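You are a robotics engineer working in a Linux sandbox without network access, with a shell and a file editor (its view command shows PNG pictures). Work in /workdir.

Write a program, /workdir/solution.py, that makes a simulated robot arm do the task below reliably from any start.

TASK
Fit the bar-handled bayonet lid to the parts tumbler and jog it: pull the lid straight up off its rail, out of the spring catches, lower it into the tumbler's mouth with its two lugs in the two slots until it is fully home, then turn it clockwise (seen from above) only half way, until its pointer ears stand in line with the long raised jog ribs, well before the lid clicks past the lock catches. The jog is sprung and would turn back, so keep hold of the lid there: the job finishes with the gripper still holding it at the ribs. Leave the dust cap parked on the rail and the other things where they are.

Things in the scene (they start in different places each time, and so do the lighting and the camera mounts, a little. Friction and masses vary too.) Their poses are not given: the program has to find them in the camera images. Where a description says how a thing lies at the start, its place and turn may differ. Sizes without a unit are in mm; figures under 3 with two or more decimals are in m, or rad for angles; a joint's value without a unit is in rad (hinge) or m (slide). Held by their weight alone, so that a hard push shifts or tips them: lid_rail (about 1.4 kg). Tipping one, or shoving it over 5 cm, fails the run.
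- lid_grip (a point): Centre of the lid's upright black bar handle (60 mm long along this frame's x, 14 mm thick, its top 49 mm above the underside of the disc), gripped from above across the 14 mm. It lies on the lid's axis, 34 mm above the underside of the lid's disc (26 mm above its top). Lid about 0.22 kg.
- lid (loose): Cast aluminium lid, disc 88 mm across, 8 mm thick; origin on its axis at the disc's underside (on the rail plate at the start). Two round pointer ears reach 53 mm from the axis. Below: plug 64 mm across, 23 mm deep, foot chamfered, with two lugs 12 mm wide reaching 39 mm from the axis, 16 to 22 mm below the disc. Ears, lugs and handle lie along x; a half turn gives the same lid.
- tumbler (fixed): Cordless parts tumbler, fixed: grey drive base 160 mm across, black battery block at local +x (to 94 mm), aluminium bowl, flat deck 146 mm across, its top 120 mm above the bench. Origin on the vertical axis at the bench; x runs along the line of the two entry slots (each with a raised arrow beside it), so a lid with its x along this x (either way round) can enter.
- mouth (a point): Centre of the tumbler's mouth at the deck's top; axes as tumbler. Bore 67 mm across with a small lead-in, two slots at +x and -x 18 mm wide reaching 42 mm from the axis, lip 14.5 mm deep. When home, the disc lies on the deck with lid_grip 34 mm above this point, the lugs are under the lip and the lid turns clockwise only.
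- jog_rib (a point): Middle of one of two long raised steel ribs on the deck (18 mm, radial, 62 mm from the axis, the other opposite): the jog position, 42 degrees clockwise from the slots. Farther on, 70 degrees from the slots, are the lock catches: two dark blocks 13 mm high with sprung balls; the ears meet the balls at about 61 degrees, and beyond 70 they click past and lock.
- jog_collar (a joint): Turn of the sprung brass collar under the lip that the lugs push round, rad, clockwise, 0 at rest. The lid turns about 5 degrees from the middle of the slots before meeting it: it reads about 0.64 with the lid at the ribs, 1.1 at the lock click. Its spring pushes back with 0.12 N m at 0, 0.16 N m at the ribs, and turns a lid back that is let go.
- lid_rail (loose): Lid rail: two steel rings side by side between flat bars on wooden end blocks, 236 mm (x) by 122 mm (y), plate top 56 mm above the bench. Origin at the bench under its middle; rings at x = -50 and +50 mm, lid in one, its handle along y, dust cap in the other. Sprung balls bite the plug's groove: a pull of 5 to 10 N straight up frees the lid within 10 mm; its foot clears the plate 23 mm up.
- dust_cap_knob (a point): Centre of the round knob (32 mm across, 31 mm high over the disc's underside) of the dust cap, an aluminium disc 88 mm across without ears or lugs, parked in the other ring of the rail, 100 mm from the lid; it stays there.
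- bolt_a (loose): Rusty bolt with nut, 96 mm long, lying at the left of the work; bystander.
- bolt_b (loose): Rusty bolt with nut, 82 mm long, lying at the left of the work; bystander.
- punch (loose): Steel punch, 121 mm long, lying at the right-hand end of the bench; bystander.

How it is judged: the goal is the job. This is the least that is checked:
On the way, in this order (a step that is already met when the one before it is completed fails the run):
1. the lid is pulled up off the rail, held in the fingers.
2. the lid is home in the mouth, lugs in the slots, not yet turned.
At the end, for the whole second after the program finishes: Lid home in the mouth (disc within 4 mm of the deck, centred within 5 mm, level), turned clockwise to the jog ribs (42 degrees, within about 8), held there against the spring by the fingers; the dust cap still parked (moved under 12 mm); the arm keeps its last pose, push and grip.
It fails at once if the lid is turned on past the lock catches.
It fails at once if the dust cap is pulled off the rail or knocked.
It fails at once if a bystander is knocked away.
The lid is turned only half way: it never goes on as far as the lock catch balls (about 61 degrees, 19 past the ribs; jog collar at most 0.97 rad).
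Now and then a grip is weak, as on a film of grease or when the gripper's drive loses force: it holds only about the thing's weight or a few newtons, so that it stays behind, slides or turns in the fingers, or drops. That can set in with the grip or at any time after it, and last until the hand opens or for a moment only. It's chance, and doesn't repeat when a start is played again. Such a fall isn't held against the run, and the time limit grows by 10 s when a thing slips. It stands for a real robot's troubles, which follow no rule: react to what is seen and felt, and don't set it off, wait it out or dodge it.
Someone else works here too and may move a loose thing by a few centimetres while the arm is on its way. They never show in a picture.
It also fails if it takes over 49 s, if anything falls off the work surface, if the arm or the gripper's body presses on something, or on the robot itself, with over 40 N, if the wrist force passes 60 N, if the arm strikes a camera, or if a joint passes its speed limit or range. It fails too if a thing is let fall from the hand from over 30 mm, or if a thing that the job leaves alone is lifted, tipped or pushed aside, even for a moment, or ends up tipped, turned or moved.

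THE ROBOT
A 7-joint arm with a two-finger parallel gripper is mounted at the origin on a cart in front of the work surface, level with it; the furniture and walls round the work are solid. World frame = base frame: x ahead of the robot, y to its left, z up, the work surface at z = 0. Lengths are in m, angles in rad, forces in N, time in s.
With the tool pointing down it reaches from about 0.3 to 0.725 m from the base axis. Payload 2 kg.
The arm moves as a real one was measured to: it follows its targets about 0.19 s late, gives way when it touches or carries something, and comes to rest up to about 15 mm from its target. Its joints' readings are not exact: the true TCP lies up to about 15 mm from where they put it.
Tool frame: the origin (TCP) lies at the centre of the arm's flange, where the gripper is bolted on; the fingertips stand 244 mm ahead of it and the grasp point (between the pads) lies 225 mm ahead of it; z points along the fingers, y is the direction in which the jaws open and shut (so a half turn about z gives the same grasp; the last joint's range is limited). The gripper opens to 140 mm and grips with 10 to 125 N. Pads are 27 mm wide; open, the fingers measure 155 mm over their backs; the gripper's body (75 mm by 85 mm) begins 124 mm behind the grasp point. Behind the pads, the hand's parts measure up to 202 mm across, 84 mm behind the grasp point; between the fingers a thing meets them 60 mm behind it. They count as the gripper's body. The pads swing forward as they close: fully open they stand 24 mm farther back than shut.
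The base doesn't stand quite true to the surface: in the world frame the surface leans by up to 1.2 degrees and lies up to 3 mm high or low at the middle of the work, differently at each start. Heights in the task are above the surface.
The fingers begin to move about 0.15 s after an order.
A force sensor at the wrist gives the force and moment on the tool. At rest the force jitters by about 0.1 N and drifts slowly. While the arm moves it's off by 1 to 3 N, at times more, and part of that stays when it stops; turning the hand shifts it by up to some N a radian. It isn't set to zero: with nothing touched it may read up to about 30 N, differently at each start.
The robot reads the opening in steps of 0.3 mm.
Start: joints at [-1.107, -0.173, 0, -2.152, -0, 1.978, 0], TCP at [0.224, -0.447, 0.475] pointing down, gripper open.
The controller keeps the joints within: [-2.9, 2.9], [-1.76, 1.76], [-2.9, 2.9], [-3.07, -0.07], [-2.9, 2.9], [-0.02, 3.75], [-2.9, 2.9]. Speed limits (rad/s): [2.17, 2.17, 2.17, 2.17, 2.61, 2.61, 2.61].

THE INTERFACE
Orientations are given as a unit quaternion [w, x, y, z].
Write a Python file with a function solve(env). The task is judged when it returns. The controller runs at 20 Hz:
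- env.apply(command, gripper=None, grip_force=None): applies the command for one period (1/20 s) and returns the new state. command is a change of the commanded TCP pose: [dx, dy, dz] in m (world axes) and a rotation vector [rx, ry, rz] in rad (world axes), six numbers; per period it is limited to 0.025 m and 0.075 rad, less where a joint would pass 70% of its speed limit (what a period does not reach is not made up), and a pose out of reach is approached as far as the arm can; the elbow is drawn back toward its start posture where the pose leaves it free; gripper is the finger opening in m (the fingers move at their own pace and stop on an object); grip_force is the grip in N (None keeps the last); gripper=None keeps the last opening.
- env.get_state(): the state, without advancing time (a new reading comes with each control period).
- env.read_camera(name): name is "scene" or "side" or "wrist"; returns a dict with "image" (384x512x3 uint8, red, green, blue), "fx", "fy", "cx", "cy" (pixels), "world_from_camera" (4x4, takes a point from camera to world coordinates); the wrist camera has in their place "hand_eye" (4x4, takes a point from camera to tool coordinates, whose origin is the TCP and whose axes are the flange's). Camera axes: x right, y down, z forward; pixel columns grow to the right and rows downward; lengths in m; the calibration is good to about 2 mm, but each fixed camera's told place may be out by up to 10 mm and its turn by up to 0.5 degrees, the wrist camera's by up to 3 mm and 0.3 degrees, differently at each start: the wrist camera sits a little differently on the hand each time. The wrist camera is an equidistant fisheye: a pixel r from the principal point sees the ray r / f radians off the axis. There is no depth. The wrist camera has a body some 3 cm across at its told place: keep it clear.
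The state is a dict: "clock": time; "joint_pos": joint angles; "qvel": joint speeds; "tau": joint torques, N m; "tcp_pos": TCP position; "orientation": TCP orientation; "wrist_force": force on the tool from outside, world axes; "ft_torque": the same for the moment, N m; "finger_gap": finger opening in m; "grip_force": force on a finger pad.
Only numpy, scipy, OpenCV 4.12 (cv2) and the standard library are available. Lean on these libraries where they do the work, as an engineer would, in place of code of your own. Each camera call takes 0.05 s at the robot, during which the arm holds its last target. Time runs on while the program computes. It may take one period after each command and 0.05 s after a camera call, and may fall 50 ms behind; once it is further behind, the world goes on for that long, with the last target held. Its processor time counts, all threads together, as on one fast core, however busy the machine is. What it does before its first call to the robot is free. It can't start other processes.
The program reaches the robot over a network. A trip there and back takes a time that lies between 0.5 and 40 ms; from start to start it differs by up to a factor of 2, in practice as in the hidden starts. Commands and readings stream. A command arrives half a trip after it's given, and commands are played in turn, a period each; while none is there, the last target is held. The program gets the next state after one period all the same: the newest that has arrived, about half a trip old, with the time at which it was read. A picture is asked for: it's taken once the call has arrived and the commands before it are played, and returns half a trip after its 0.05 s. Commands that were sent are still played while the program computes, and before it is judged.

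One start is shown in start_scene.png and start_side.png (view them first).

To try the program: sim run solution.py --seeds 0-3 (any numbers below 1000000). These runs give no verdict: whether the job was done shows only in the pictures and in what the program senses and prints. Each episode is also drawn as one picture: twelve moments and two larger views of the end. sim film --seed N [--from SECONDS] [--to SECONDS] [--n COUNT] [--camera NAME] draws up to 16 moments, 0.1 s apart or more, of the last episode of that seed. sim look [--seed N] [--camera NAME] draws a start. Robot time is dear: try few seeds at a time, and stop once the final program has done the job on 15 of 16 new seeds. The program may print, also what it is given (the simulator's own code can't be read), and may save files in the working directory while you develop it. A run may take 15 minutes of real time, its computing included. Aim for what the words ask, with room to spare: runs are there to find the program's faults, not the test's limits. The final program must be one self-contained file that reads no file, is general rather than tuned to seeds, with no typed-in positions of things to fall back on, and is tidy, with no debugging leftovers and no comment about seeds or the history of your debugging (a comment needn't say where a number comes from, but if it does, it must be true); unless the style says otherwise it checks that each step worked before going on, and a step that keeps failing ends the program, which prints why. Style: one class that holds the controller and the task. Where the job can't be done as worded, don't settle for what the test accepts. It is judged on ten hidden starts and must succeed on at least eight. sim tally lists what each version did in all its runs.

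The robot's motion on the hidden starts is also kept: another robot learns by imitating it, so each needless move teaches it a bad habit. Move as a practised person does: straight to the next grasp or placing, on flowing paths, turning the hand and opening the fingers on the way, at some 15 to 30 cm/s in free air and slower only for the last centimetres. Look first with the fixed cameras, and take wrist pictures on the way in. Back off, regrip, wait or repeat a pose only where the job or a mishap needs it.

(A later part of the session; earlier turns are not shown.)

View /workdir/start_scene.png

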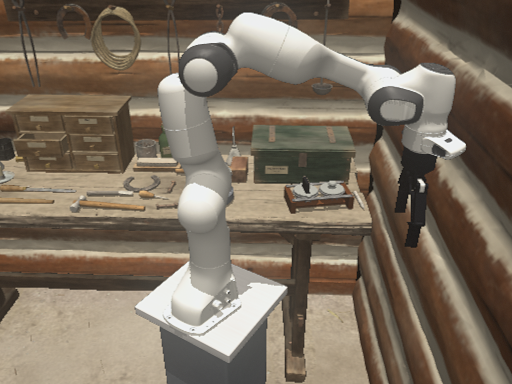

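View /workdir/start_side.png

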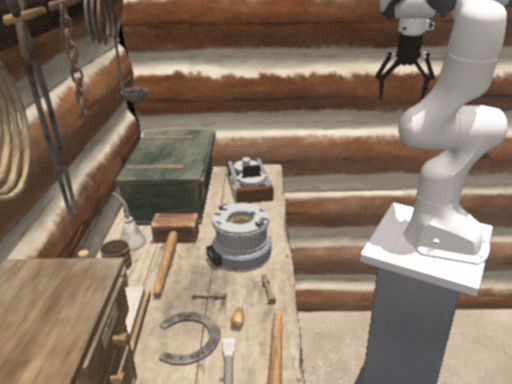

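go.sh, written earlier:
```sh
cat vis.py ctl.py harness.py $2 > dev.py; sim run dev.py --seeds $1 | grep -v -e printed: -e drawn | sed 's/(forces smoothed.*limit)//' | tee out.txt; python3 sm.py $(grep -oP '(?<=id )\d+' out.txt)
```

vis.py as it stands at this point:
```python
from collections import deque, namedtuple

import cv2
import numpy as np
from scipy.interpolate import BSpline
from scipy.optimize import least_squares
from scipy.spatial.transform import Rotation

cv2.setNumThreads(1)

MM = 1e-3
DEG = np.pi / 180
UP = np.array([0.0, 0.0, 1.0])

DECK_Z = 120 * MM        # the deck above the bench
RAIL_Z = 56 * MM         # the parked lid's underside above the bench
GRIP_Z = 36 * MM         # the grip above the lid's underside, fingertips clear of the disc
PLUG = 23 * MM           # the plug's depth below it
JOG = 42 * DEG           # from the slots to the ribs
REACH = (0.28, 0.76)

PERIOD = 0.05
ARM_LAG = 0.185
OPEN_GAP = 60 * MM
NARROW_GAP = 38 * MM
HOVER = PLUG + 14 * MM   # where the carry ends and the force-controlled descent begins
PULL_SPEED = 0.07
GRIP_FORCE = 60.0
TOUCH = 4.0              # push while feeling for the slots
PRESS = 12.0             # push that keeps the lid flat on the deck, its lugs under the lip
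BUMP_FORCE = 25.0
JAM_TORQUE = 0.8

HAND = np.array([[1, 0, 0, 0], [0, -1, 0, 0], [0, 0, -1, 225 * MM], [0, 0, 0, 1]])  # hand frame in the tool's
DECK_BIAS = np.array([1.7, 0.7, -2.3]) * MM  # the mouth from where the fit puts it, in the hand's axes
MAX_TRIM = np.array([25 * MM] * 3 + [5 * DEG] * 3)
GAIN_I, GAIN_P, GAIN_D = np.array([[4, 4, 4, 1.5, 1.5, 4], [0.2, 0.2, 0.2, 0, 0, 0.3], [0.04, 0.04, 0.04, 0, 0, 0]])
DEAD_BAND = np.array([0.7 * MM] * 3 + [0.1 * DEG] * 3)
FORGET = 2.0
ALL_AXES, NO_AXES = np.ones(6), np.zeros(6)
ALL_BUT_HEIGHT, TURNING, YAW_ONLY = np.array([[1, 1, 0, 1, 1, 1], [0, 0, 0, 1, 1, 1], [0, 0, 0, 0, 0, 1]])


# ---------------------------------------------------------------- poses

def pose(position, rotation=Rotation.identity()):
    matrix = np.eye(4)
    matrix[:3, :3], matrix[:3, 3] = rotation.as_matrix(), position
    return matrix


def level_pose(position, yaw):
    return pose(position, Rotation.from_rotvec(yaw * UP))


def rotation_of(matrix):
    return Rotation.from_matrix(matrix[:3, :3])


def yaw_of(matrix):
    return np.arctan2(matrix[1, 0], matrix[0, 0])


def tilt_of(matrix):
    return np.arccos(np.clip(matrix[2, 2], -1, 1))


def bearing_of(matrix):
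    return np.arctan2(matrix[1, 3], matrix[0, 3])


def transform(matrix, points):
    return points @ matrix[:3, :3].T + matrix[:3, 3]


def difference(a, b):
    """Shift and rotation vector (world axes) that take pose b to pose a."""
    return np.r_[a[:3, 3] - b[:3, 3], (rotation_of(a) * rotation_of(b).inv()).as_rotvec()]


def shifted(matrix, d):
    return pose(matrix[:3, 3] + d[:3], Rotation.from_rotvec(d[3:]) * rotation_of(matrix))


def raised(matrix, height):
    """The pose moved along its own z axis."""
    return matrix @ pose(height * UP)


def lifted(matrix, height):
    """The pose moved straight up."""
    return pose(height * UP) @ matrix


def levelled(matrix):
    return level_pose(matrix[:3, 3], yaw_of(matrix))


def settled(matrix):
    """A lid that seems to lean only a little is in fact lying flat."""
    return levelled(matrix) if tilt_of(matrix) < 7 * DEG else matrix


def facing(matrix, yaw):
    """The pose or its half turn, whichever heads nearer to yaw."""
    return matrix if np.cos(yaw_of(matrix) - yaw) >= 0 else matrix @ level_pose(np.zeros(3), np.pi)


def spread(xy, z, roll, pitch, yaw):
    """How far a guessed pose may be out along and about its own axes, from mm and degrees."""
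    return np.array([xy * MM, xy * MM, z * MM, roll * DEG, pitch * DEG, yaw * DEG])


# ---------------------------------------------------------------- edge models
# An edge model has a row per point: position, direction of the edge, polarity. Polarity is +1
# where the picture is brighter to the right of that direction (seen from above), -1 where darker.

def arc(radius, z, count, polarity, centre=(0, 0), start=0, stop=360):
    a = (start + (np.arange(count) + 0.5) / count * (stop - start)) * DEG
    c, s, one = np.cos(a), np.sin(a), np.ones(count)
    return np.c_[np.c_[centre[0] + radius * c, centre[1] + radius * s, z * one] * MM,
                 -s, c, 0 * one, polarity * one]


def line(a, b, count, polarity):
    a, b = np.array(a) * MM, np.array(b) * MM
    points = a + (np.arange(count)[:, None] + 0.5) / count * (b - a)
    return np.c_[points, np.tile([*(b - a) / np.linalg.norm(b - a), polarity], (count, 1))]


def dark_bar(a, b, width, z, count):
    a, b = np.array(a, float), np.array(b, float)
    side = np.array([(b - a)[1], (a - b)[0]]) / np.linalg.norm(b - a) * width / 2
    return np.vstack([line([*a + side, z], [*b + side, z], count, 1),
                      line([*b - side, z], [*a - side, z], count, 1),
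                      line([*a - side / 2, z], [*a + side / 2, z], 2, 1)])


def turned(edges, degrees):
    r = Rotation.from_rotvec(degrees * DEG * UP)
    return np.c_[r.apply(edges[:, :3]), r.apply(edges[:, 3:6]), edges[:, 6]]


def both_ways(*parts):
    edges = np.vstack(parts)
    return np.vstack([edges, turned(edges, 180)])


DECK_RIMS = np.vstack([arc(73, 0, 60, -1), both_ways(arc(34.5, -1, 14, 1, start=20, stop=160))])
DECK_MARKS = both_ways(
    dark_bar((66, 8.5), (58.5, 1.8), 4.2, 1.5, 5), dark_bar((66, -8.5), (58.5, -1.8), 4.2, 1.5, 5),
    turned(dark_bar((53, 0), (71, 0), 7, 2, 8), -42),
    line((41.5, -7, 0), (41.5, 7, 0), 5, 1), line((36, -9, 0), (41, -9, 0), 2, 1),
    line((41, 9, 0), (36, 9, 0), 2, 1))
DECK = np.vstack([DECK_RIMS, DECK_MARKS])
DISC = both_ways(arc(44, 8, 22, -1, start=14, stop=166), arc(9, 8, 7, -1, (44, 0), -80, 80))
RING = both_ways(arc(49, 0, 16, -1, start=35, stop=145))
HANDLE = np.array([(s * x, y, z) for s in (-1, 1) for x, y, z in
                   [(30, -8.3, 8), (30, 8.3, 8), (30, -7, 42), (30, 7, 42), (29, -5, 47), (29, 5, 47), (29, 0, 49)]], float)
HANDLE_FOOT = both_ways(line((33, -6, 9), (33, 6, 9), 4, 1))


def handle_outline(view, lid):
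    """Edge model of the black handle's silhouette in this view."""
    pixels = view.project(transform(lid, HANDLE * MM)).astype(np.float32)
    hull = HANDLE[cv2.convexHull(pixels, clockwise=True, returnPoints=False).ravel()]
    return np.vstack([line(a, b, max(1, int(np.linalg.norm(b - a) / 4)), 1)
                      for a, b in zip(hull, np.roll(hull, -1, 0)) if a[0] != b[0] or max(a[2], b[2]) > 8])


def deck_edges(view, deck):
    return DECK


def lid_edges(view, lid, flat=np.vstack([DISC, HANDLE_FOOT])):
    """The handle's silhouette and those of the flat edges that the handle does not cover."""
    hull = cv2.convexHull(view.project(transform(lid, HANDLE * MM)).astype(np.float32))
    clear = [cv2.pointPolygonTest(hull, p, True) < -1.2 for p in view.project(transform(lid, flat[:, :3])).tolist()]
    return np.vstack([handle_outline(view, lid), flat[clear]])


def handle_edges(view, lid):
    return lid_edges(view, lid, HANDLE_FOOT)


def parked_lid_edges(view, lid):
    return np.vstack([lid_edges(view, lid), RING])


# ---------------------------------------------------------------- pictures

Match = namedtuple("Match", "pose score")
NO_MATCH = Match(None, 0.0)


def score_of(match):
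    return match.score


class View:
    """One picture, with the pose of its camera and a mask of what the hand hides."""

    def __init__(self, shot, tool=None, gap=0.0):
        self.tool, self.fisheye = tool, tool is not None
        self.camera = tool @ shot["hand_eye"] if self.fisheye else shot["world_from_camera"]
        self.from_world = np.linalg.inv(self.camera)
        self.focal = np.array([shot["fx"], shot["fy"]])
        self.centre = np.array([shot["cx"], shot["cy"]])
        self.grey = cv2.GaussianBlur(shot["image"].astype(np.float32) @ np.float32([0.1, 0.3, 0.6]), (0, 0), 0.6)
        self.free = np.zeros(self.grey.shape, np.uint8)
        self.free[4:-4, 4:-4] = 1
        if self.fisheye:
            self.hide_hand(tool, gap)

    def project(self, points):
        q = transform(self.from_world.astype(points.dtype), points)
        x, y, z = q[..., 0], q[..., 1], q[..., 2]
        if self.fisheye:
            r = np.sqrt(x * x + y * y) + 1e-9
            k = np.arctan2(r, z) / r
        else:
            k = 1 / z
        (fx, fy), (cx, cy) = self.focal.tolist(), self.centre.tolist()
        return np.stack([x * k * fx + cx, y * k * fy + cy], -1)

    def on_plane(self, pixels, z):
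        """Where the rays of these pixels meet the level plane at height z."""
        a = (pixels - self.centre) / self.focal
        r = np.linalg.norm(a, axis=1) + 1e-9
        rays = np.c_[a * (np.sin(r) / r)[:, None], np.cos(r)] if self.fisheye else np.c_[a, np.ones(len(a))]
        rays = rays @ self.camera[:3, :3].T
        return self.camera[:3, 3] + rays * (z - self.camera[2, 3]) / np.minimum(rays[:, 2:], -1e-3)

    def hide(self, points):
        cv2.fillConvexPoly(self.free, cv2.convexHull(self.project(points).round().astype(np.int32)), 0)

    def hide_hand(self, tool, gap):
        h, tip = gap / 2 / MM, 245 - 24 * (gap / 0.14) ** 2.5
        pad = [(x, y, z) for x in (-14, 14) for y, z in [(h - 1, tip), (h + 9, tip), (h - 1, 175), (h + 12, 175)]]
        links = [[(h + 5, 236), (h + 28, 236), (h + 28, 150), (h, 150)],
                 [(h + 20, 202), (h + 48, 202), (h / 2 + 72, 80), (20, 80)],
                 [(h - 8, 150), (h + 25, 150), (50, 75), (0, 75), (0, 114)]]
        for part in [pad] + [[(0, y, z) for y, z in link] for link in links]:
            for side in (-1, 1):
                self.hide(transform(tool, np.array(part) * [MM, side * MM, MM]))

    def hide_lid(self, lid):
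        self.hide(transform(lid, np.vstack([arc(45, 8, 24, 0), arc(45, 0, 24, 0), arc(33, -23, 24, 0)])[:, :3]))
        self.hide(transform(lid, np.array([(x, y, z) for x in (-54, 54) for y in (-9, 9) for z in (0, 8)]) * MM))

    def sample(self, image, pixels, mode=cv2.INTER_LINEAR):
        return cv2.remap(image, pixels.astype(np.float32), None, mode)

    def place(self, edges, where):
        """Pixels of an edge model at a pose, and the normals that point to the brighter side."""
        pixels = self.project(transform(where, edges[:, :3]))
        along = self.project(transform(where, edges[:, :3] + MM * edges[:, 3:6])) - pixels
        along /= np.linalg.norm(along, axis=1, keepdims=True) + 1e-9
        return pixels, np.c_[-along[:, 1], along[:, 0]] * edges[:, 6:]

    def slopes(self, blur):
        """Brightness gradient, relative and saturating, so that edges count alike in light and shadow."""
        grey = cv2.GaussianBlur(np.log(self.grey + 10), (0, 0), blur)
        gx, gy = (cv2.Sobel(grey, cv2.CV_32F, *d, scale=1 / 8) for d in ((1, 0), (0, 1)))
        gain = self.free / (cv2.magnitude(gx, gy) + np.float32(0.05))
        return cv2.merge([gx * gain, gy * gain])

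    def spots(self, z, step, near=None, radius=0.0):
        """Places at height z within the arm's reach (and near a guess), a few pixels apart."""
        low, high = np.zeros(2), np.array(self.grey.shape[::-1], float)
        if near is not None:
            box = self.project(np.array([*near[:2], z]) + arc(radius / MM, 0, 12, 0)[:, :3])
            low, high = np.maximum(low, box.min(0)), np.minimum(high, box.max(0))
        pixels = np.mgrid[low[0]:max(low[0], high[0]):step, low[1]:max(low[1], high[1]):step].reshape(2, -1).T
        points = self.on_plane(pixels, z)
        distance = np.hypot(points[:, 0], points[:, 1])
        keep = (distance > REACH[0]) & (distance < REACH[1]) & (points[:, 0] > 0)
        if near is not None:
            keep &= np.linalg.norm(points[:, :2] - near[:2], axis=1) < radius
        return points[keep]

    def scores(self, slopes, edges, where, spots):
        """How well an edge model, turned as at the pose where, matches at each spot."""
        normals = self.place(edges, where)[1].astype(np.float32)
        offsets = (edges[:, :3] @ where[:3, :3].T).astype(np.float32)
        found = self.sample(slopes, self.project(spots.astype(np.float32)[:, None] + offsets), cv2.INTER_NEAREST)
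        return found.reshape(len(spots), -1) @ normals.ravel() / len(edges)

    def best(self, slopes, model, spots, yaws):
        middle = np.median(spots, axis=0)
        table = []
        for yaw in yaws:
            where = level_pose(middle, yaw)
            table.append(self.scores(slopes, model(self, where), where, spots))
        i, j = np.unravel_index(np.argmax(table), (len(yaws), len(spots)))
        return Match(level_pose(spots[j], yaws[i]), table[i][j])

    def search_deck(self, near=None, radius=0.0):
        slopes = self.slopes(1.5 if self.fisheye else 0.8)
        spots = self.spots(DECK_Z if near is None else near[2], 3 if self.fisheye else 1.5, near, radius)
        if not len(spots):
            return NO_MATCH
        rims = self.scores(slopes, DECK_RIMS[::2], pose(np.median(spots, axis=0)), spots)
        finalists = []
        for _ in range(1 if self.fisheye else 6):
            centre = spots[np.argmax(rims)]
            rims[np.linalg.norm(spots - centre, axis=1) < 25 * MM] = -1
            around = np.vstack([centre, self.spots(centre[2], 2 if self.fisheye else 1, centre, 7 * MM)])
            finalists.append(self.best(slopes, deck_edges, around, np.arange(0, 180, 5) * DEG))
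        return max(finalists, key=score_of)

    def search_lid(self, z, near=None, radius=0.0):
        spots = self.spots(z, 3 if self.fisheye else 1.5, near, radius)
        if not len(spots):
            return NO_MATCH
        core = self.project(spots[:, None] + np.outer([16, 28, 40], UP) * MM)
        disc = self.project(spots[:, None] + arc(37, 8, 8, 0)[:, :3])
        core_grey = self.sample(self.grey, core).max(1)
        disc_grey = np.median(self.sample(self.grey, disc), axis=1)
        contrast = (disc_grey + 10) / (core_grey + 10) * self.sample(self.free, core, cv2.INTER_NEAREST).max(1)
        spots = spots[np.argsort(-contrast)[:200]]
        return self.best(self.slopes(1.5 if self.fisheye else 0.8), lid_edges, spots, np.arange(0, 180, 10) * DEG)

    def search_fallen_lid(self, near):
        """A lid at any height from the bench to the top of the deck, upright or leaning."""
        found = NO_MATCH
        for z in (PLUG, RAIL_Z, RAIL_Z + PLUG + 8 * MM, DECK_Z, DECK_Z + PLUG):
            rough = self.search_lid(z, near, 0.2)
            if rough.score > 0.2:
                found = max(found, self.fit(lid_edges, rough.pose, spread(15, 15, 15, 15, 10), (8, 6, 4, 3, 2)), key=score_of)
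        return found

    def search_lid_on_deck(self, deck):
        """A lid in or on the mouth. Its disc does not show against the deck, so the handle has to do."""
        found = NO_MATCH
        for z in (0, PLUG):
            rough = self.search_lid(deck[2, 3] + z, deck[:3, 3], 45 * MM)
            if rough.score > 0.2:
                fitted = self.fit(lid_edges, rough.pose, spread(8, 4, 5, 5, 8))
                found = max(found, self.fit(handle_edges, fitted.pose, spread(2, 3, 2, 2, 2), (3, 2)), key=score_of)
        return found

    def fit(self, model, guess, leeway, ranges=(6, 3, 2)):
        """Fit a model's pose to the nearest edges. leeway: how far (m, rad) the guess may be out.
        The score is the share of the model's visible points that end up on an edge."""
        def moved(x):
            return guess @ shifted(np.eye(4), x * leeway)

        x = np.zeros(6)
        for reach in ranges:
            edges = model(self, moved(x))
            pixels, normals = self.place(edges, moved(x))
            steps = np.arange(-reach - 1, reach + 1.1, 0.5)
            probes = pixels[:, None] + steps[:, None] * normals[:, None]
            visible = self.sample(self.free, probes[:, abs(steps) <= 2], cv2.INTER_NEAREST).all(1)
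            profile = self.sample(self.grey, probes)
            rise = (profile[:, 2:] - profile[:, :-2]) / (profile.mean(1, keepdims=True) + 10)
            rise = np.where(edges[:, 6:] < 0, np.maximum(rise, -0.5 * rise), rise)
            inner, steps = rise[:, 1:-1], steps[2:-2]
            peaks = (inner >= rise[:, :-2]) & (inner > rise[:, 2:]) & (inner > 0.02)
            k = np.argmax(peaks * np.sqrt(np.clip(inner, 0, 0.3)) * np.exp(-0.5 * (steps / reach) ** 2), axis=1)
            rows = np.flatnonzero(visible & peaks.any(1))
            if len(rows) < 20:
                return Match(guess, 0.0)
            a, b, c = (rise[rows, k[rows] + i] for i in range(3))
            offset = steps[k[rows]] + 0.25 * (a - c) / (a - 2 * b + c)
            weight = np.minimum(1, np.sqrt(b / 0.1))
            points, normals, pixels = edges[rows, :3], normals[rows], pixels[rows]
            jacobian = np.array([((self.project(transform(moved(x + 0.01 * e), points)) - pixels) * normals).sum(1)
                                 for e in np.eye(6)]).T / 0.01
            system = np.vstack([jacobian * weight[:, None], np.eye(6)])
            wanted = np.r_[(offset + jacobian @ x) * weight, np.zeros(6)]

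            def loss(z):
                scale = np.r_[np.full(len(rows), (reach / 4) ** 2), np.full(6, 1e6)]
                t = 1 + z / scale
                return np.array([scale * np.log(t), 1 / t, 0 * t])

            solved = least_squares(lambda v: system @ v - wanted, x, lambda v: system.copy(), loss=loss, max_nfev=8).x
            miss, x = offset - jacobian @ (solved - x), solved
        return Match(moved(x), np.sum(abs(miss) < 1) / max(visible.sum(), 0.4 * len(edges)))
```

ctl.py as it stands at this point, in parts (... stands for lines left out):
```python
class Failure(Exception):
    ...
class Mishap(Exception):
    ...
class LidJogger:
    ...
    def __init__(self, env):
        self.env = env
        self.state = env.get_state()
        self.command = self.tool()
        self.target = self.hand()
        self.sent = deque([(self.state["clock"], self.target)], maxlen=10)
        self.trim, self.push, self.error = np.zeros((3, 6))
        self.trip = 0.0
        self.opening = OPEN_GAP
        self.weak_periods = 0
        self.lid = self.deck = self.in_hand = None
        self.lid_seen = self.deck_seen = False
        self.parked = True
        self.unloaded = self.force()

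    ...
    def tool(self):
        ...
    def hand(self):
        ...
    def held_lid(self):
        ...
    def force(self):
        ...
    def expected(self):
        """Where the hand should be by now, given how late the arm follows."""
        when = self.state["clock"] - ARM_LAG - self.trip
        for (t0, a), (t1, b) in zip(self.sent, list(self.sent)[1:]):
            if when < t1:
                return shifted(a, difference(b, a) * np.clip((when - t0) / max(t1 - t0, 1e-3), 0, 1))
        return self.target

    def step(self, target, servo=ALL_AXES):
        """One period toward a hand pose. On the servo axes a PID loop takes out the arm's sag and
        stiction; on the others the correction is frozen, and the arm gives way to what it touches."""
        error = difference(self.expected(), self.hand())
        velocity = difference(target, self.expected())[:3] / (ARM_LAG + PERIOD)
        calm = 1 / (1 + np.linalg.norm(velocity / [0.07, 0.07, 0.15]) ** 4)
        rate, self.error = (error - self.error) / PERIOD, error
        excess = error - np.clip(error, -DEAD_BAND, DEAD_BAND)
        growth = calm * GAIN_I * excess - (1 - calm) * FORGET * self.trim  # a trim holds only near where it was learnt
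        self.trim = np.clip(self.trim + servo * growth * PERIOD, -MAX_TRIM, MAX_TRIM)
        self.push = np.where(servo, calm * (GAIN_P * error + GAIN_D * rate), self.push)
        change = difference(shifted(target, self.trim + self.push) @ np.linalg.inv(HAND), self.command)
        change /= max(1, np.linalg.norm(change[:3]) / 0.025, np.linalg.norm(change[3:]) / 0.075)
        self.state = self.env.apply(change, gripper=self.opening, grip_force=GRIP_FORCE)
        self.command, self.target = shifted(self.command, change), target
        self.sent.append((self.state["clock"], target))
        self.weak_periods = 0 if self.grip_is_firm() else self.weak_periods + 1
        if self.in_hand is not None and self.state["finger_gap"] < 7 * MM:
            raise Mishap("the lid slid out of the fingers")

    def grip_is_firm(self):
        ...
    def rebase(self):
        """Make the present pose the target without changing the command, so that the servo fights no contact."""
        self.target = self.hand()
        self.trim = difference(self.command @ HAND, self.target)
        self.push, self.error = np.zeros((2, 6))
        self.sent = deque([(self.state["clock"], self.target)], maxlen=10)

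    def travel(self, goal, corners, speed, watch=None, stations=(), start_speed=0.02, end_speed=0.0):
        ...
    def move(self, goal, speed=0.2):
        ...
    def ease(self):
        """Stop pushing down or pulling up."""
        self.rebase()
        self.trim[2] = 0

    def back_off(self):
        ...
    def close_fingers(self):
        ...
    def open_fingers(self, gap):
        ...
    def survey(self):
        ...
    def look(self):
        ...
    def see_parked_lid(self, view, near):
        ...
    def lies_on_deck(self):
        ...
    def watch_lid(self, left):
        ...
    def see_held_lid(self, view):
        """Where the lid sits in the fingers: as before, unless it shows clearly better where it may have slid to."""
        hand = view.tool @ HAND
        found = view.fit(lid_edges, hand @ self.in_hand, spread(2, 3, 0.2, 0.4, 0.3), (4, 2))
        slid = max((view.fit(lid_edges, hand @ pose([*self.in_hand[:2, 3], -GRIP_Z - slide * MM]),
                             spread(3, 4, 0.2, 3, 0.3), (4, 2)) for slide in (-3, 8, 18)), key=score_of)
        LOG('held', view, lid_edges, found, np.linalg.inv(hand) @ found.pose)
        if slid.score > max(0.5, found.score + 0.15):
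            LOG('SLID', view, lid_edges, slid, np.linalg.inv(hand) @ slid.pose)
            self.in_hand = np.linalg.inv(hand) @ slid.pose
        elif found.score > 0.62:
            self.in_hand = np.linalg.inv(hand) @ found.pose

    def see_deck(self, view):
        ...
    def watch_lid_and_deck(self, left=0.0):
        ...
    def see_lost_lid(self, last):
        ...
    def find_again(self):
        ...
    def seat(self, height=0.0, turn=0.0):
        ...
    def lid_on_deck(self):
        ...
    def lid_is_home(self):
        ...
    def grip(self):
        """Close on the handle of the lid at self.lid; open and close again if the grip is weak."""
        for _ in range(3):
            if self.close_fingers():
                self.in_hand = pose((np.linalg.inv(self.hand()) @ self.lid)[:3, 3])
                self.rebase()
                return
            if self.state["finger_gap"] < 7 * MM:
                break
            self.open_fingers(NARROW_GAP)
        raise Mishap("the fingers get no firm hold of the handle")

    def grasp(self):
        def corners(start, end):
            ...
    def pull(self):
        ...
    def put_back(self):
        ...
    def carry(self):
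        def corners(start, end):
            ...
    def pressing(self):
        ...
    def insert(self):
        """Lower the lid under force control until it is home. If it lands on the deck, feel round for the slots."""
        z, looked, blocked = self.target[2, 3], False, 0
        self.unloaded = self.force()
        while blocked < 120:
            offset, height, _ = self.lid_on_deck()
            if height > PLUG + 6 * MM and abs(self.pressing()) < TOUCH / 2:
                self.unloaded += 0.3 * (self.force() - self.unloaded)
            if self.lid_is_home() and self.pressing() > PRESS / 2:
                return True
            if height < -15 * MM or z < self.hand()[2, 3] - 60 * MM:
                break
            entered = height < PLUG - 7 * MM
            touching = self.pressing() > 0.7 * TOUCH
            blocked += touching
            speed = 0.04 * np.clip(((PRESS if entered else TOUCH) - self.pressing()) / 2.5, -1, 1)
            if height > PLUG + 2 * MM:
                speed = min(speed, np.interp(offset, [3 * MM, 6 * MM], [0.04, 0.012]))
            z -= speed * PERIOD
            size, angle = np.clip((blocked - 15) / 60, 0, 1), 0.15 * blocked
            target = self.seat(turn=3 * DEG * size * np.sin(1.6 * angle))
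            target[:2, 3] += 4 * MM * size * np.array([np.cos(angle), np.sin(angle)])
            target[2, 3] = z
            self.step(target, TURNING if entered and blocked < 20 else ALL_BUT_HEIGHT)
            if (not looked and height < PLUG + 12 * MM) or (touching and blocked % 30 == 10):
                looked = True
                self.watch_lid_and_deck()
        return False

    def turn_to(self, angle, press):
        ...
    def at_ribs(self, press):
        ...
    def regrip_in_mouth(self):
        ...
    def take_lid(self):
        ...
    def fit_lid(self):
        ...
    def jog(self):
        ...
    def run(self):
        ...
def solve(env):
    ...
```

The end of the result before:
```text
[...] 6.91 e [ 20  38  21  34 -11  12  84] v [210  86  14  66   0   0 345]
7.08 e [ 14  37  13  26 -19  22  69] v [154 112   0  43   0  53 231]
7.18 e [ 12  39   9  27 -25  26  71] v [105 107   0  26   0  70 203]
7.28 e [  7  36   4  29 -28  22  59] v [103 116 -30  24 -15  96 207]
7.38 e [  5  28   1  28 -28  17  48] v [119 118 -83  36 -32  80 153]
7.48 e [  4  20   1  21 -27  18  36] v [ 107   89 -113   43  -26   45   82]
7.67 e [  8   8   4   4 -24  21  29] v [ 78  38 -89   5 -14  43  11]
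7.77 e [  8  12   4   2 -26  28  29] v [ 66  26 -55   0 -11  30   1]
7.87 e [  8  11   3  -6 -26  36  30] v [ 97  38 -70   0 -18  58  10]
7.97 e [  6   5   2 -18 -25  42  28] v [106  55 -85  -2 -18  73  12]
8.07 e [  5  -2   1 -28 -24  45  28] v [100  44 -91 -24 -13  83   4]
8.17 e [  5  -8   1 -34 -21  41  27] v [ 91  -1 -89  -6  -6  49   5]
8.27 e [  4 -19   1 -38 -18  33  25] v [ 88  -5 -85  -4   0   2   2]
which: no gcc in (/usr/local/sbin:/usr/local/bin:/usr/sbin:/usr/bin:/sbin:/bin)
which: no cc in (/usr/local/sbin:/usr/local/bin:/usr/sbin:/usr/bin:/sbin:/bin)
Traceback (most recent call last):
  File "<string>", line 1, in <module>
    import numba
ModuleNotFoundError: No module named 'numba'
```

```bash
cd /workdir; cat > sysid3.py <<'E'
import pickle,numpy as np
from scipy.optimize import least_squares
np.set_printoptions(precision=3,suppress=True,linewidth=200)
data=pickle.load(open('d/sys.pkl','rb'))
dt=.01
segs=[]
for t,Q,D,T in data:
    for a,b in ((.6,T['pull']-.15),(T['carry']+.2,T['insert']+.55)):
        i=np.flatnonzero((t>a)&(t<b)); segs.append((t,Q,D,i))
def sim(P,j):  # P: n x 5
    out=[]
    wn,lag,d,f,off=P.T
    for t,Q,D,i in segs:
        tt=np.arange(t[i[0]],t[i[-1]]+dt,dt)
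        kt=np.ravel(np.c_[t-.049,t]); ku=np.ravel(np.c_[np.r_[D[0,j],D[:-1,j]],D[:,j]])
        U=np.array([np.interp(tt-x,kt,ku) for x in d]).T
        x=np.full(len(P),Q[i[0],j]); v=np.full(len(P),np.gradient(Q[:,j],t)[i[0]]); o=[]
        for u in U:
            o.append(x); w=v+dt*wn**2*(u-x-off); w=np.sign(w)*np.maximum(abs(w)-dt*wn**2*f,0); v=w/(1+dt*wn**2*lag); x=x+dt*v
        o=np.array(o); out.append(np.array([np.interp(t[i],tt,c) for c in o.T])-Q[i,j])
    return np.hstack(out)*1e3
R=[]
for j in range(7):
    h=np.array([.1,.002,.002,.0004,.0004])
    def jac(p): r=sim(np.vstack([p,p+np.diag(h)]),j); return ((r[1:]-r[0])/h[:,None]).T
    r=least_squares(lambda p:sim(p[None],j)[0],[12,.14,.04,.012,0],jac,x_scale=h,bounds=([3,0,-.02,0,-.05],[60,.5,.2,.05,.05]),max_nfev=20); print(j+1,r.x,r.fun.std()); R.append(r.x)
np.save('d/model.npy',R)
E
python3 sysid3.py
```

```text
1 [ 4.854  0.189 -0.02   0.    -0.01 ] 8.290224434536935
2 [ 5.369  0.247  0.002  0.016 -0.01 ] 7.005999392207523
3 [60.     0.158 -0.02   0.011  0.014] 10.60276493614051
4 [ 7.156  0.264  0.01   0.013 -0.   ] 9.342640967796216
5 [14.837  0.203 -0.007  0.023 -0.001] 2.451657163081283
6 [ 7.615  0.178 -0.02   0.027 -0.003] 7.101102970158305
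7 [11.55   0.155  0.044  0.021 -0.002] 9.90308330297934
```

```bash
cd /workdir; cat > sysid4.py <<'E'
exec(open('sysid.py').read().split('data=[]')[0])
data=pickle.load(open('d/sys.pkl','rb'))
Kq=np.array([40,30,50,25,35,25,10.])
rows=[]
for t,Q,D,T in data:
    V=np.gradient(Q,t,axis=0);A=np.gradient(V,t,axis=0)
    kt=np.ravel(np.c_[t-.049,t]); 
    for i in range(3,len(t)-2):
        if not(.8<t[i]<T['pull']-.15 or T['carry']+.2<t[i]<T['insert']+.55) or t[i+2]-t[i-3]>.26: continue
        rows.append((Q[i],D[i-2:i+1],V[i],A[i],fk(Q[i])[1]))
np.set_printoptions(precision=2)
for dl in (0,.5,1,1.5):
 for j in (1,3,4,5,6):
  X=[];y=[]
  for q,d,v,a,J in rows:
    if abs(v[j])<.015: continue
    e=np.array([np.interp(2-dl,[0,1,2],d[:,k]) for k in range(7)])-q
    Jt,Jr=J[:3],J[3:]
    # Kq e = -kx Jt'Jt e - kr Jr'Jr e + dq v + dx Jt'Jt v + m Jt'Jt a + f sign + b
    X.append([-(Jt.T@Jt@e)[j],-(Jr.T@Jr@e)[j],v[j],(Jt.T@Jt@v)[j],(Jr.T@Jr@v)[j],(Jt.T@Jt@a)[j],a[j],np.sign(v[j]),1]); y.append(Kq[j]*e[j])
  X=np.array(X);y=np.array(y)
  for kx in (0,200,400,750):
    yy=y-kx*X[:,0]-(15 if kx else 0)*X[:,1]; p=np.linalg.lstsq(X[:,2:],yy,rcond=None)[0]
    if dl==.5 or kx==400: print(dl,'j',j+1,'kx',kx,'rel res %.3f'%((X[:,2:]@p-yy).std()/yy.std()),'res %.2f'%(X[:,2:]@p-yy).std(),p)
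E
python3 sysid4.py
```

```text
0 j 2 kx 400 rel res 0.111 res 0.53 [ 10.11  67.32 -18.93   7.05   0.96   0.95  -0.86]
0 j 4 kx 400 rel res 0.094 res 0.38 [ 6.76 63.09 -7.74  4.23  1.59  1.12  0.46]
0 j 5 kx 400 rel res 0.096 res 0.13 [ 6.06 84.57  3.29  5.87  0.09  1.07 -0.07]
0 j 6 kx 400 rel res 0.043 res 0.05 [ 3.7  67.81 -0.79  3.82  0.2   0.81 -0.06]
0 j 7 kx 400 rel res 0.074 res 0.14 [1.86 0.   3.39 0.   0.28 0.37 0.04]
0.5 j 2 kx 0 rel res 0.081 res 0.14 [ 6.94 -7.05 -0.13  0.13  0.63  0.58 -0.35]
0.5 j 2 kx 200 rel res 0.083 res 0.25 [ 8.19 26.5  -7.01  3.13  0.89  0.73 -0.62]
0.5 j 2 kx 400 rel res 0.099 res 0.44 [  9.26  62.2  -17.09   5.93   0.92   0.91  -0.86]
0.5 j 2 kx 750 rel res 0.113 res 0.81 [ 11.13 124.66 -34.73  10.83   0.98   1.22  -1.28]
0.5 j 4 kx 0 rel res 0.063 res 0.09 [  6.53 -11.58   0.11  -0.94   0.64   0.44   0.  ]
0.5 j 4 kx 200 rel res 0.060 res 0.15 [ 6.57 21.88 -2.68  2.1   0.84  0.74  0.24]
0.5 j 4 kx 400 rel res 0.074 res 0.28 [ 6.36 57.33 -7.71  3.93  1.23  1.08  0.44]
0.5 j 4 kx 750 rel res 0.085 res 0.52 [  5.98 119.35 -16.52   7.14   1.92   1.69   0.78]
0.5 j 5 kx 0 rel res 0.090 res 0.08 [ 5.73  1.07 -0.2  -2.49  0.15  0.88 -0.11]
0.5 j 5 kx 200 rel res 0.097 res 0.10 [ 5.18 40.73  2.91  0.92  0.04  1.09 -0.08]
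0.5 j 5 kx 400 rel res 0.090 res 0.11 [ 5.22 73.82  2.87  4.49 -0.05  1.07 -0.07]
0.5 j 5 kx 750 rel res 0.079 res 0.13 [  5.3  131.73   2.82  10.74  -0.2    1.05  -0.06]
0.5 j 6 kx 0 rel res 0.067 res 0.09 [  1.75 -55.65  -0.74  -1.18   0.39   0.74  -0.1 ]
0.5 j 6 kx 200 rel res 0.042 res 0.05 [ 1.94 -7.06  0.2   1.22  0.26  0.89 -0.08]
0.5 j 6 kx 400 rel res 0.043 res 0.05 [ 3.16 59.76 -0.74  2.88  0.14  0.81 -0.06]
0.5 j 6 kx 750 rel res 0.109 res 0.13 [  5.31 176.68  -2.37   5.78  -0.06   0.66  -0.03]
0.5 j 7 kx 0 rel res 0.142 res 0.09 [ 1.65  0.    0.2   0.    0.09  0.2  -0.  ]
0.5 j 7 kx 200 rel res 0.064 res 0.11 [1.66 0.   3.01 0.   0.2  0.36 0.04]
0.5 j 7 kx 400 rel res 0.064 res 0.11 [1.66 0.   3.01 0.   0.2  0.36 0.04]
0.5 j 7 kx 750 rel res 0.064 res 0.11 [1.66 0.   3.01 0.   0.2  0.36 0.04]
1 j 2 kx 400 rel res 0.091 res 0.37 [  8.41  57.07 -15.26   4.81   0.89   0.86  -0.87]
1 j 4 kx 400 rel res 0.061 res 0.21 [ 5.95 51.56 -7.68  3.64  0.87  1.05  0.41]
1 j 5 kx 400 rel res 0.088 res 0.10 [ 4.39 63.07  2.46  3.11 -0.18  1.07 -0.07]
1 j 6 kx 400 rel res 0.047 res 0.05 [ 2.63 51.7  -0.68  1.94  0.09  0.81 -0.07]
1 j 7 kx 400 rel res 0.056 res 0.08 [1.47 0.   2.63 0.   0.12 0.36 0.04]
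1.5 j 2 kx 400 rel res 0.088 res 0.32 [  7.62  50.36 -13.29   3.72   0.86   0.81  -0.87]
1.5 j 4 kx 400 rel res 0.060 res 0.19 [ 5.52 43.88 -7.33  3.2   0.55  1.02  0.39]
1.5 j 5 kx 400 rel res 0.090 res 0.09 [ 3.52 52.38  2.04  2.01 -0.3   1.07 -0.07]
1.5 j 6 kx 400 rel res 0.050 res 0.05 [ 2.04 43.04 -0.59  1.13  0.04  0.81 -0.07]
1.5 j 7 kx 400 rel res 0.055 res 0.07 [1.27 0.   2.24 0.   0.04 0.35 0.04]
```

```bash
cd /workdir; python3 - <<'E'
s=open('vis.py').read()
def rep(a,b):
    global s
    assert a in s,a
    s=s.replace(a,b)
rep('''MAX_TRIM =''','''LINKS = [(0, 0.333, 0), (0, 0, -90), (0, 0.316, 90), (0.0825, 0, 90), (-0.0825, 0.384, -90), (0, 0, 90), (0.088, 0, 90)]
JOINT_STIFFNESS = np.diag([40.0, 30, 50, 25, 35, 25, 10])
TOOL_STIFFNESS = np.diag([400.0] * 3 + [15.0] * 3)
JOINT_FRICTION = np.array([0, 0.7, 0, 0.8, 0.8, 0.65, 0.28])  # N m; a little less than the arm shows
MAX_TRIM =''')
rep('''def spread(''','''def jacobian(joints, tool):
    """Motion of the tool (shift and rotation, world axes) for each joint's turn."""
    frame, columns = np.eye(4), []
    for (a, d, twist), angle in zip(LINKS, joints):
        frame = frame @ pose([a, 0, 0], Rotation.from_rotvec([twist * DEG, 0, 0])) @ level_pose(d * UP, angle)
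        columns.append(np.r_[np.cross(frame[:3, 2], tool[:3, 3] - frame[:3, 3]), frame[:3, 2]])
    return np.array(columns).T


def spread(''')
rep("jacobian = np.array([((","slope = np.array([((");rep("[jacobian * weight","[slope * weight");rep("offset + jacobian @","offset + slope @");rep("offset - jacobian @","offset - slope @")
rep("[4, 4, 4, 1.5, 1.5, 4]","[3, 3, 3, 1.5, 1.5, 3]")
open('vis.py','w').write(s)
s=open('ctl.py').read()
rep('''        change = difference(shifted(target, self.trim + self.push) @ np.linalg.inv(HAND), self.command)
''','''        wanted = shifted(target, self.trim + self.push) @ np.linalg.inv(HAND)
        change = difference(shifted(wanted, self.friction_lead(shifted(target, self.trim))), self.command)
''')
rep('''    def step(self''','''    def friction_lead(self, aim):
        """How far the command must lead the tool for the joints to overcome their dry friction,
        each in the direction in which it was last asked to turn."""
        j = jacobian(self.state["joint_pos"], self.tool())
        aim = aim @ np.linalg.inv(HAND)
        self.headings = np.clip(self.headings + np.linalg.pinv(j) @ difference(aim, self.last_aim) / 0.002, -1, 1)
        self.last_aim = aim
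        return j @ np.linalg.solve(JOINT_STIFFNESS + j.T @ TOOL_STIFFNESS @ j, JOINT_FRICTION * self.headings)

    def step(self''')
rep("self.command = self.tool()","self.command = self.last_aim = self.tool()\n        self.headings = np.zeros(7)")
rep('''        self.target = self.hand()
        self.trim = difference(self.command @ HAND, self.target)
''','''        self.target = self.hand()
        self.trim = difference(self.last_aim @ HAND, self.target)
''')
rep('''        if self.in_hand is not None and self.state["finger_gap"] < 7''','''        self.may_have_slid |= self.weak_periods > 0
        if self.in_hand is not None and self.state["finger_gap"] < 7''')
rep("self.lid_seen = self.deck_seen = False","self.lid_seen = self.deck_seen = self.may_have_slid = False")
rep('''                self.rebase()
                return
''','''                self.may_have_slid = False
                self.rebase()
                return
''')
rep("if slid.score > max(0.5, found.score + 0.15):","if slid.score > max(0.45, found.score + (0.05 if self.may_have_slid else 0.15)):")
rep("for slide in (-3, 8, 18))","for slide in (-4, 4, 12, 20))")
rep('''            blocked += touching
''','''            blocked += touching
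            self.may_have_slid |= blocked > 30
''')
open('ctl.py','w').write(s)
E
bash go.sh 20-21; bash go.sh 18; python3 an.py 87620 3.4 10 2 | cut -c1-170 | grep -v -e held -e deck
```

```text
seed 20: ran (11.04 s, 0.23 s of it while the program computed)
  peaks : {'wrist_N': 14.56, 'joint_speed': 0.34}
    The lid is home and held 42 degrees from the slots.
    id 81957 end 9.7
seed 21: ran (11.08 s, 0.17 s of it while the program computed)
  peaks : {'wrist_N': 12.22, 'joint_speed': 0.35}
    The lid is home and held 43 degrees from the slots.
    id 87620 end 9.8
2 run
81957 t pull 4.5 carry 5.1 ins 7.0 jog 8.3 end 9.6 | hover err 2.3 entry err 1.8 Fz at entry -1.1 Mz 0.38 final [ 2.6 -1.6  0.1] -41.7 inhand z -33 min lid s 0.68 deck s 0.83 slid 0 weak []
87620 t pull 4.2 carry 4.8 ins 7.2 jog 8.3 end 9.7 | hover err 2.8 entry err 2.7 Fz at entry 1.4 Mz 0.64 final [ 3.0 -1.2 -0.1] -42.0 inhand z -34 min lid s 0.80 deck s 0.87 slid 1 weak [7.7]
seed 18: ran (12.19 s, 0.28 s of it while the program computed)
  peaks : {'wrist_N': 12.63, 'joint_speed': 0.34}
    The lid is home and held 42 degrees from the slots.
    id 78660 end 10.9
1 run
78660 t pull 5.1 carry 5.7 ins 8.2 jog 9.4 end 10.8 | hover err 2.9 entry err 1.0 Fz at entry -0.0 Mz 0.28 final [ 2.6 -1.0 -1.4] -41.9 inhand z -35 min lid s 0.76 deck s 0.80 slid 0 weak []
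== 87620
0.31 --- survey (array([591.9,  11.8,  56.0]), np.float32(0.6148396), array([435.6, 328.5, 120.0]), np.float32(0.44961983))
0.31 --- grasp 
2.52 lid [574.4 -10.9  55.9] yaw 18.4 tilt [-0.0 -0.0] s 0.81 | 0.4852563440799713
2.86 lid [573.5 -12.0  56.2] yaw 17.8 tilt [-0.1  0.5] s 0.79 | 0.6099740266799927
3.08 lid [572.6 -11.6  57.9] yaw 17.8 tilt [-0.2  0.5] s 0.85 | 0.5563786625862122
3.41 lid [572.1 -10.1  58.4] yaw 18.3 tilt [-0.2  0.5] s 0.80 | 0.5188894271850586
3.46    [575.0 -11.6 121.9] y18.1 e[ 2.0 -0.8 13.0  0.2  0.0  0.1] tr[-1.0  0.2  0.5 -0.0  0.0  0.1] F[0.0 0.0 0.0] M[0.0 0.0 0.0] g60.0 0
3.56    [573.6 -11.2 114.8] y18.2 e[ 1.0 -0.7 12.5  0.2  0.1  0.0] tr[-1.0  0.2  1.1 -0.0  0.0  0.1] F[ 0.7 -0.7  0.2] M[2.5 3.4 0.7] g60.0 0
3.66    [573.4 -11.0 109.5] y18.3 e[ 1.0 -0.7 12.7  0.2  0.0  0.0] tr[-1.0  0.2  1.1 -0.0  0.0  0.1] F[ 0.3 -1.6  0.9] M[3.5 1.4 0.0] g60.0 0
3.76    [573.1 -11.0 103.3] y18.3 e[ 0.8 -0.7  9.0  0.1 -0.1  0.0] tr[-1.0  0.2  1.0 -0.1  0.0  0.0] F[ 0.5 -1.0  1.0] M[2.0 1.2 0.4] g60.0 0
3.86    [572.2 -10.7  97.6] y18.4 e[ 0.1 -0.6  3.1  0.2  0.0  0.0] tr[-1.0  0.2  1.0 -0.1  0.0 -0.0] F[ 0.1 -1.5  0.0] M[2.6 1.6 0.9] g60.0 0
3.96    [571.4 -10.5  94.2] y18.4 e[-0.7 -0.4 -0.2  0.1  0.1  0.1] tr[-1.0  0.2  1.0 -0.1  0.0 -0.0] F[ 0.2 -0.7  0.4] M[ 3.5  4.4 -0.9] g60.0 0
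4.06    [571.3 -10.7  93.5] y18.4 e[-0.9 -0.6 -0.9  0.0  0.2  0.1] tr[-1.0  0.2  1.1 -0.1  0.0 -0.0] F[ 0.5 -1.1  1.1] M[2.7 1.2 0.7] g43.9 0
4.16    [571.5 -11.0  93.3] y18.4 e[-0.6 -0.9 -1.1 -0.1  0.1  0.1] tr[-0.9  0.2  1.1 -0.1  0.0 -0.0] F[ 0.8 -1.2  0.7] M[3.4 2.0 0.5] g19.0 0
4.21 --- pull 
4.26    [572.0  -9.9  94.3] y18.5 e[ 0.0  0.6 -3.3 -0.1 -0.0  0.1] tr[-0.8  0.5  1.4  0.1 -0.0 -0.1] F[ 0.9 -0.2 -0.1] M[21.1 19.6  1.4] g12.0 59
4.36    [571.5  -9.6  93.8] y18.6 e[ -0.5   0.8 -10.8  -0.2   0.0   0.1] tr[-0.8  0.5  1.4  0.1 -0.0 -0.1] F[ 0.4 -0.4  0.5] M[27.7 19.3  1.4] g12.0 59
4.46    [571.4  -9.5  94.6] y18.4 e[ -0.6   0.9 -17.1  -0.0   0.1  -0.0] tr[-0.8  0.5  1.4  0.1 -0.0 -0.1] F[ 0.5 -1.5 -1.1] M[7.7 6.2 0.5] g12.0 59
4.56    [571.5 -10.1  97.3] y18.3 e[ -0.5   0.4 -21.4   0.2   0.3  -0.1] tr[-0.8  0.4  1.4  0.1 -0.1 -0.1] F[ 0.7 -1.1 -4.0] M[ 8.9 -7.7  0.8] g12.0 59
4.66    [571.6 -10.5 101.2] y18.3 e[ -0.5  -0.0 -24.5   0.3   0.5  -0.2] tr[-0.8  0.4  1.4  0.1 -0.1 -0.1] F[-0.4  0.2 -3.8] M[0.5 1.6 0.2] g12.0 59
4.79 --- carry 
4.84    [573.0 -10.5 116.0] y18.3 e[  1.0  -0.1 -18.2   0.2   0.4  -0.1] tr[-0.8  0.4  2.6  0.1 -0.1 -0.1] F[ 1.4 -2.0 -0.2] M[0.8 0.7 0.3] g12.0 59
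4.94    [574.2 -10.4 124.1] y18.3 e[  2.2   0.0 -24.6   0.2   0.1  -0.1] tr[-0.9  0.4  4.2  0.0 -0.2 -0.1] F[ 0.6 -0.1 -0.5] M[ 2.2 -3.3 -1.8] g12.0 59
5.04    [573.4 -10.5 132.0] y18.3 e[  1.4   0.0 -37.2   0.1   0.2  -0.1] tr[-1.1  0.4  4.5  0.0 -0.2 -0.1] F[ 1.0 -0.4 -1.3] M[2.2 0.8 1.1] g12.0 59
5.14    [572.2 -10.9 144.2] y18.3 e[  1.7  -4.0 -49.1   0.1   0.4   0.0] tr[-0.9  0.3  3.8  0.0 -0.1 -0.1] F[ 1.4  0.8 -2.0] M[ 0.7  4.1 -0.6] g12.0 59
5.24    [572.0 -11.2 162.8] y18.2 e[  9.1 -23.3 -44.2   0.0   0.6   0.7] tr[-0.8  0.3  3.2  0.0 -0.1 -0.1] F[ 0.6 -2.4 -3.9] M[-9.9 -0.1  0.7] g12.0 59
5.34    [570.9  -6.8 184.1] y18.0 e[ 17.0 -41.5 -28.4   0.1   0.4   1.3] tr[-0.6  0.2  2.6  0.0 -0.1 -0.0] F[ 2.2 -4.0 -0.3] M[-25.1 -15.4   1.8] g12.0 59
5.44    [566.0   7.0 201.4] y17.4 e[ 21.4 -50.7 -13.3   0.2   0.2   1.7] tr[-0.5  0.2  2.1  0.0 -0.1 -0.0] F[ 0.8 -0.5  2.6] M[-25.3   1.9   0.3] g12.0 59
5.54    [561.3  29.9 212.2] y16.8 e[ 26.2 -51.1  -2.9   0.2  -0.3   2.0] tr[-0.4  0.1  1.7  0.0 -0.1 -0.0] F[-0.3 -0.3  0.4] M[-10.2  -4.3   0.5] g12.0 59
5.64    [553.5  56.8 215.5] y16.1 e[ 27.6 -47.4   0.4   0.2  -0.5   2.2] tr[-0.3  0.1  1.4  0.0 -0.1 -0.0] F[2.2 0.9 0.3] M[ 4.7 -3.4  3.0] g12.0 59
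5.74    [542.4  83.2 214.2] y15.4 e[ 28.7 -51.1  -0.8   0.2  -0.2   2.7] tr[-0.3  0.1  1.1  0.0 -0.0 -0.0] F[ 2.4 -0.5 -1.6] M[8.6 1.9 3.1] g12.0 59
5.92    [521.5 126.8 210.7] y13.9 e[ 11.7 -28.3  -4.5   0.1   0.5   2.6] tr[-0.2  0.1  0.9  0.0 -0.0 -0.0] F[-1.0 -0.4 -1.6] M[37.8 12.3  6.1] g12.0 59
6.03    [514.2 142.9 210.6] y13.1 e[  8.5 -30.7  -4.7  -0.0   0.5   3.0] tr[-0.2  0.0  0.8  0.0 -0.0 -0.0] F[-1.7 -0.9 -1.4] M[ 8.6 14.6  5.6] g12.0 59
6.12    [510.6 156.8 210.9] y11.8 e[ 13.0 -44.4  -4.4  -0.1   0.4   3.3] tr[-0.2  0.0  0.6  0.0 -0.0 -0.0] F[-0.2 -1.1  0.1] M[0.3 1.0 7.6] g12.0 59
6.31    [501.2 187.3 211.1] y9.6 e[ 12.0 -42.9  -4.4  -0.1   0.3   2.6] tr[-0.1  0.0  0.5  0.0 -0.0 -0.0] F[-0.6  0.3 -2.2] M[22.5  3.7  9.1] g12.0 59
6.41    [495.3 205.1 211.4] y8.6 e[ 12.0 -45.6  -3.8  -0.1   0.3   2.7] tr[-0.1  0.0  0.4  0.0 -0.0 -0.0] F[-0.2  0.2 -2.2] M[-5.8  0.3  7.9] g12.0 59
6.58    [484.5 243.2 212.1] y6.6 e[  9.5 -33.9  -0.8   0.2   0.2   1.8] tr[-0.1  0.0  0.4  0.0 -0.0 -0.0] F[ 2.6  2.3 -1.6] M[13.3  1.2  8.4] g12.0 59
6.68    [478.0 262.5 211.4] y5.9 e[  6.6 -26.4   0.8   0.3   0.3   1.5] tr[-0.1  0.0  0.3  0.0 -0.0 -0.0] F[ 0.2 -0.4 -0.2] M[20.1 11.8  9.2] g12.0 59
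6.78    [473.5 275.6 210.0] y5.3 e[  5.1 -22.6   2.5   0.1   0.2   1.3] tr[-0.1  0.1  0.3 -0.0 -0.0 -0.0] F[-0.1 -1.1 -0.9] M[11.5  3.9 11.3] g12.0 59
6.96    [467.9 293.6 205.2] y4.4 e[  2.8 -14.5   4.4  -0.1   0.3   1.2] tr[ 0.0  0.1  0.4 -0.0 -0.0 -0.0] F[ 0.8  0.7 -1.6] M[15.4  1.4 12.1] g12.0 59
7.06    [465.3 300.8 201.2] y4.1 e[ 1.3 -9.7  4.8 -0.1  0.3  1.4] tr[ 0.2  0.4  0.9 -0.0 -0.0 -0.1] F[ 1.1 -1.0 -2.3] M[11.0  4.0 13.6] g12.0 59
7.16 --- insert 
7.16    [463.9 305.8 197.2] y3.5 e[-0.0 -5.1  4.3 -0.1  0.3  1.1] tr[ 0.3  1.1  1.6  0.0 -0.1 -0.2] F[ 1.7 -0.3 -1.2] M[10.3  5.8 10.1] g12.0 59
7.26    [463.3 309.6 193.4] y3.0 e[-0.5 -1.1  3.6 -0.1  0.3  0.8] tr[ 0.4  1.4  1.6  0.0 -0.1 -0.2] F[ 1.1 -0.7 -2.3] M[14.5  2.2 11.4] g12.0 59
7.36    [463.5 310.8 190.4] y2.6 e[-0.3  0.2  4.6 -0.1  0.4  0.4] tr[ 0.4  1.4  1.6  0.0 -0.1 -0.2] F[ 1.2 -1.5 -1.1] M[ 9.9  2.8 13.0] g12.0 59
7.54    [464.9 310.1 184.9] y2.2 e[ 1.6 -1.9  3.2 -0.0  0.3 -0.2] tr[ 0.4  1.4  1.6  0.0 -0.2 -0.2] F[ 1.1 -1.5 -1.1] M[ 6.6 -0.4 13.7] g12.0 59
7.64    [464.7 309.7 182.1] y2.2 e[ 1.4 -2.3  4.4 -0.1  0.3 -0.2] tr[ 0.3  1.5  1.6  0.0 -0.2 -0.2] F[ 1.0  0.2 -0.7] M[46.8  7.7  9.4] g12.0 59
7.74    [464.3 310.5 179.6] y2.2 e[ 1.0 -1.5  5.9 -0.1  0.3 -0.1] tr[ 0.2  1.6  1.6  0.0 -0.2 -0.2] F[ 1.0 -1.2 -0.5] M[ 5.7  3.6 13.7] g13.6 17
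7.84    [464.0 311.5 176.6] y2.3 e[ 0.7 -0.5  6.8 -0.1  0.2 -0.1] tr[ 0.2  1.7  1.6  0.0 -0.2 -0.2] F[ 1.5 -0.5 -0.2] M[ 8.0  3.2 10.8] g11.7 65
7.94    [463.8 312.0 172.8] y2.3 e[ 0.5  0.0  7.0 -0.1  0.2 -0.0] tr[ 0.2  1.7  1.6  0.0 -0.2 -0.2] F[ 1.1 -0.3 -1.2] M[ 8.0  1.5 13.2] g11.7 65
8.04    [463.8 311.8 168.6] y2.3 e[ 0.5 -0.1  6.8 -0.1  0.1 -0.0] tr[ 0.2  1.7  1.6  0.0 -0.3 -0.2] F[ 0.3 -1.4 -1.5] M[ 7.6  3.1 13.5] g11.7 65
8.14    [463.9 311.5 164.3] y2.3 e[ 0.6 -0.5  6.6 -0.1  0.1 -0.0] tr[ 0.2  1.7  1.6  0.0 -0.3 -0.2] F[ 0.9 -0.4 -1.0] M[ 5.8  1.3 13.9] g11.7 65
8.24    [464.0 311.2 160.2] y2.3 e[ 0.7 -0.7  6.5 -0.1  0.1 -0.1] tr[ 0.2  1.7  1.6  0.0 -0.3 -0.2] F[ 1.9 -0.9 -1.4] M[ 4.9  0.5 12.8] g11.7 65
8.29 --- jog 
8.34    [464.2 311.8 159.4] y2.3 e[ 0.9 -0.1  9.7 -0.1  0.0  0.1] tr[ 0.2  1.7  1.6  0.0 -0.3 -0.2] F[-0.6 -1.5  4.0] M[-25.7  44.2   9.9] g11.7 66
8.44    [464.2 312.0 159.3] y2.2 e[ 0.9  0.0 13.4 -0.1 -0.0  1.7] tr[ 0.2  1.7  1.6  0.0 -0.3 -0.2] F[-1.7 -2.1  6.6] M[-39.2  70.8  10.2] g11.7 66
8.54    [464.3 312.4 159.1] y1.7 e[ 0.9  0.4 15.7 -0.1 -0.1  4.1] tr[ 0.2  1.7  1.6  0.0 -0.3 -0.2] F[-2.6 -2.0  9.9] M[-47.3  99.5  16.8] g11.7 66
8.64    [464.2 313.0 159.0] y0.3 e[ 0.8  1.0 15.8 -0.1 -0.2  6.6] tr[ 0.2  1.7  1.6  0.0 -0.3 -0.0] F[-2.9 -2.6 10.3] M[-58.7 115.2  29.0] g11.7 67
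8.74    [464.1 313.1 158.9] y-1.9 e[ 0.8  1.1 15.9 -0.2 -0.2  9.0] tr[ 0.2  1.7  1.6  0.0 -0.3  0.1] F[-3.4 -3.2 11.2] M[-88.6 111.5  47.8] g11.7 67
8.84    [464.3 312.9 158.9] y-5.2 e[ 0.9  1.0 15.3 -0.2 -0.2 10.8] tr[ 0.2  1.7  1.6  0.0 -0.3  0.1] F[-3.1 -2.7 11.5] M[-63.6 109.6  49.6] g11.7 67
8.94    [464.4 312.8 159.0] y-9.4 e[ 1.0  0.9 14.6 -0.3 -0.3 11.9] tr[ 0.2  1.7  1.6  0.0 -0.3  0.0] F[-3.6 -3.5 11.6] M[-91.0 147.5  54.1] g11.7 67
9.04    [464.3 312.6 159.0] y-14.2 e[ 1.0  0.6 13.9 -0.3 -0.3 12.1] tr[ 0.2  1.7  1.6  0.0 -0.3 -0.2] F[-3.3 -3.2 10.6] M[-74.5 132.9  57.5] g11.7 67
9.14    [464.3 312.6 159.0] y-19.4 e[ 0.9  0.7 14.1 -0.4 -0.3 11.6] tr[ 0.2  1.7  1.6  0.0 -0.3 -0.4] F[-2.8 -0.8 10.2] M[-62.8 116.5  60.2] g11.7 67
9.24    [464.2 312.7 158.9] y-24.5 e[ 0.9  0.8 14.7 -0.4 -0.3 10.4] tr[ 0.2  1.7  1.6  0.0 -0.3 -0.7] F[-2.3 -0.9  9.5] M[-58.2 110.7  63.3] g11.7 67
9.34    [464.3 312.6 158.9] y-29.4 e[ 0.9  0.7 14.8 -0.4 -0.4  8.5] tr[ 0.2  1.7  1.6  0.0 -0.3 -0.9] F[-3.1 -2.5 12.1] M[-73.0 125.4  65.4] g11.7 67
9.44    [464.4 312.6 158.9] y-33.5 e[ 1.0  0.6 13.7 -0.4 -0.4  5.9] tr[ 0.2  1.7  1.6  0.0 -0.3 -1.1] F[-1.9 -2.3 10.6] M[-71.6 110.4  68.9] g11.7 67
9.54    [464.5 312.6 159.0] y-36.7 e[ 1.1  0.6 13.5 -0.3 -0.4  3.0] tr[ 0.2  1.7  1.6  0.0 -0.3 -1.3] F[-1.6 -1.9 10.7] M[-75.1 116.8  73.4] g11.7 67
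9.64    [464.4 312.5 159.0] y-38.6 e[ 1.1  0.6 13.4 -0.3 -0.4  1.1] tr[ 0.2  1.7  1.6  0.0 -0.3 -1.5] F[-1.9 -2.2 10.0] M[-73.0 112.8  76.2] g11.7 67
9.78 SLID [465.6 311.4 120.2] yaw -39.3 tilt [0.1 0.0] s 0.65 | [  1.3  -0.1 -38.8] yaw 0.0 tilt [0.7 0.0]
```

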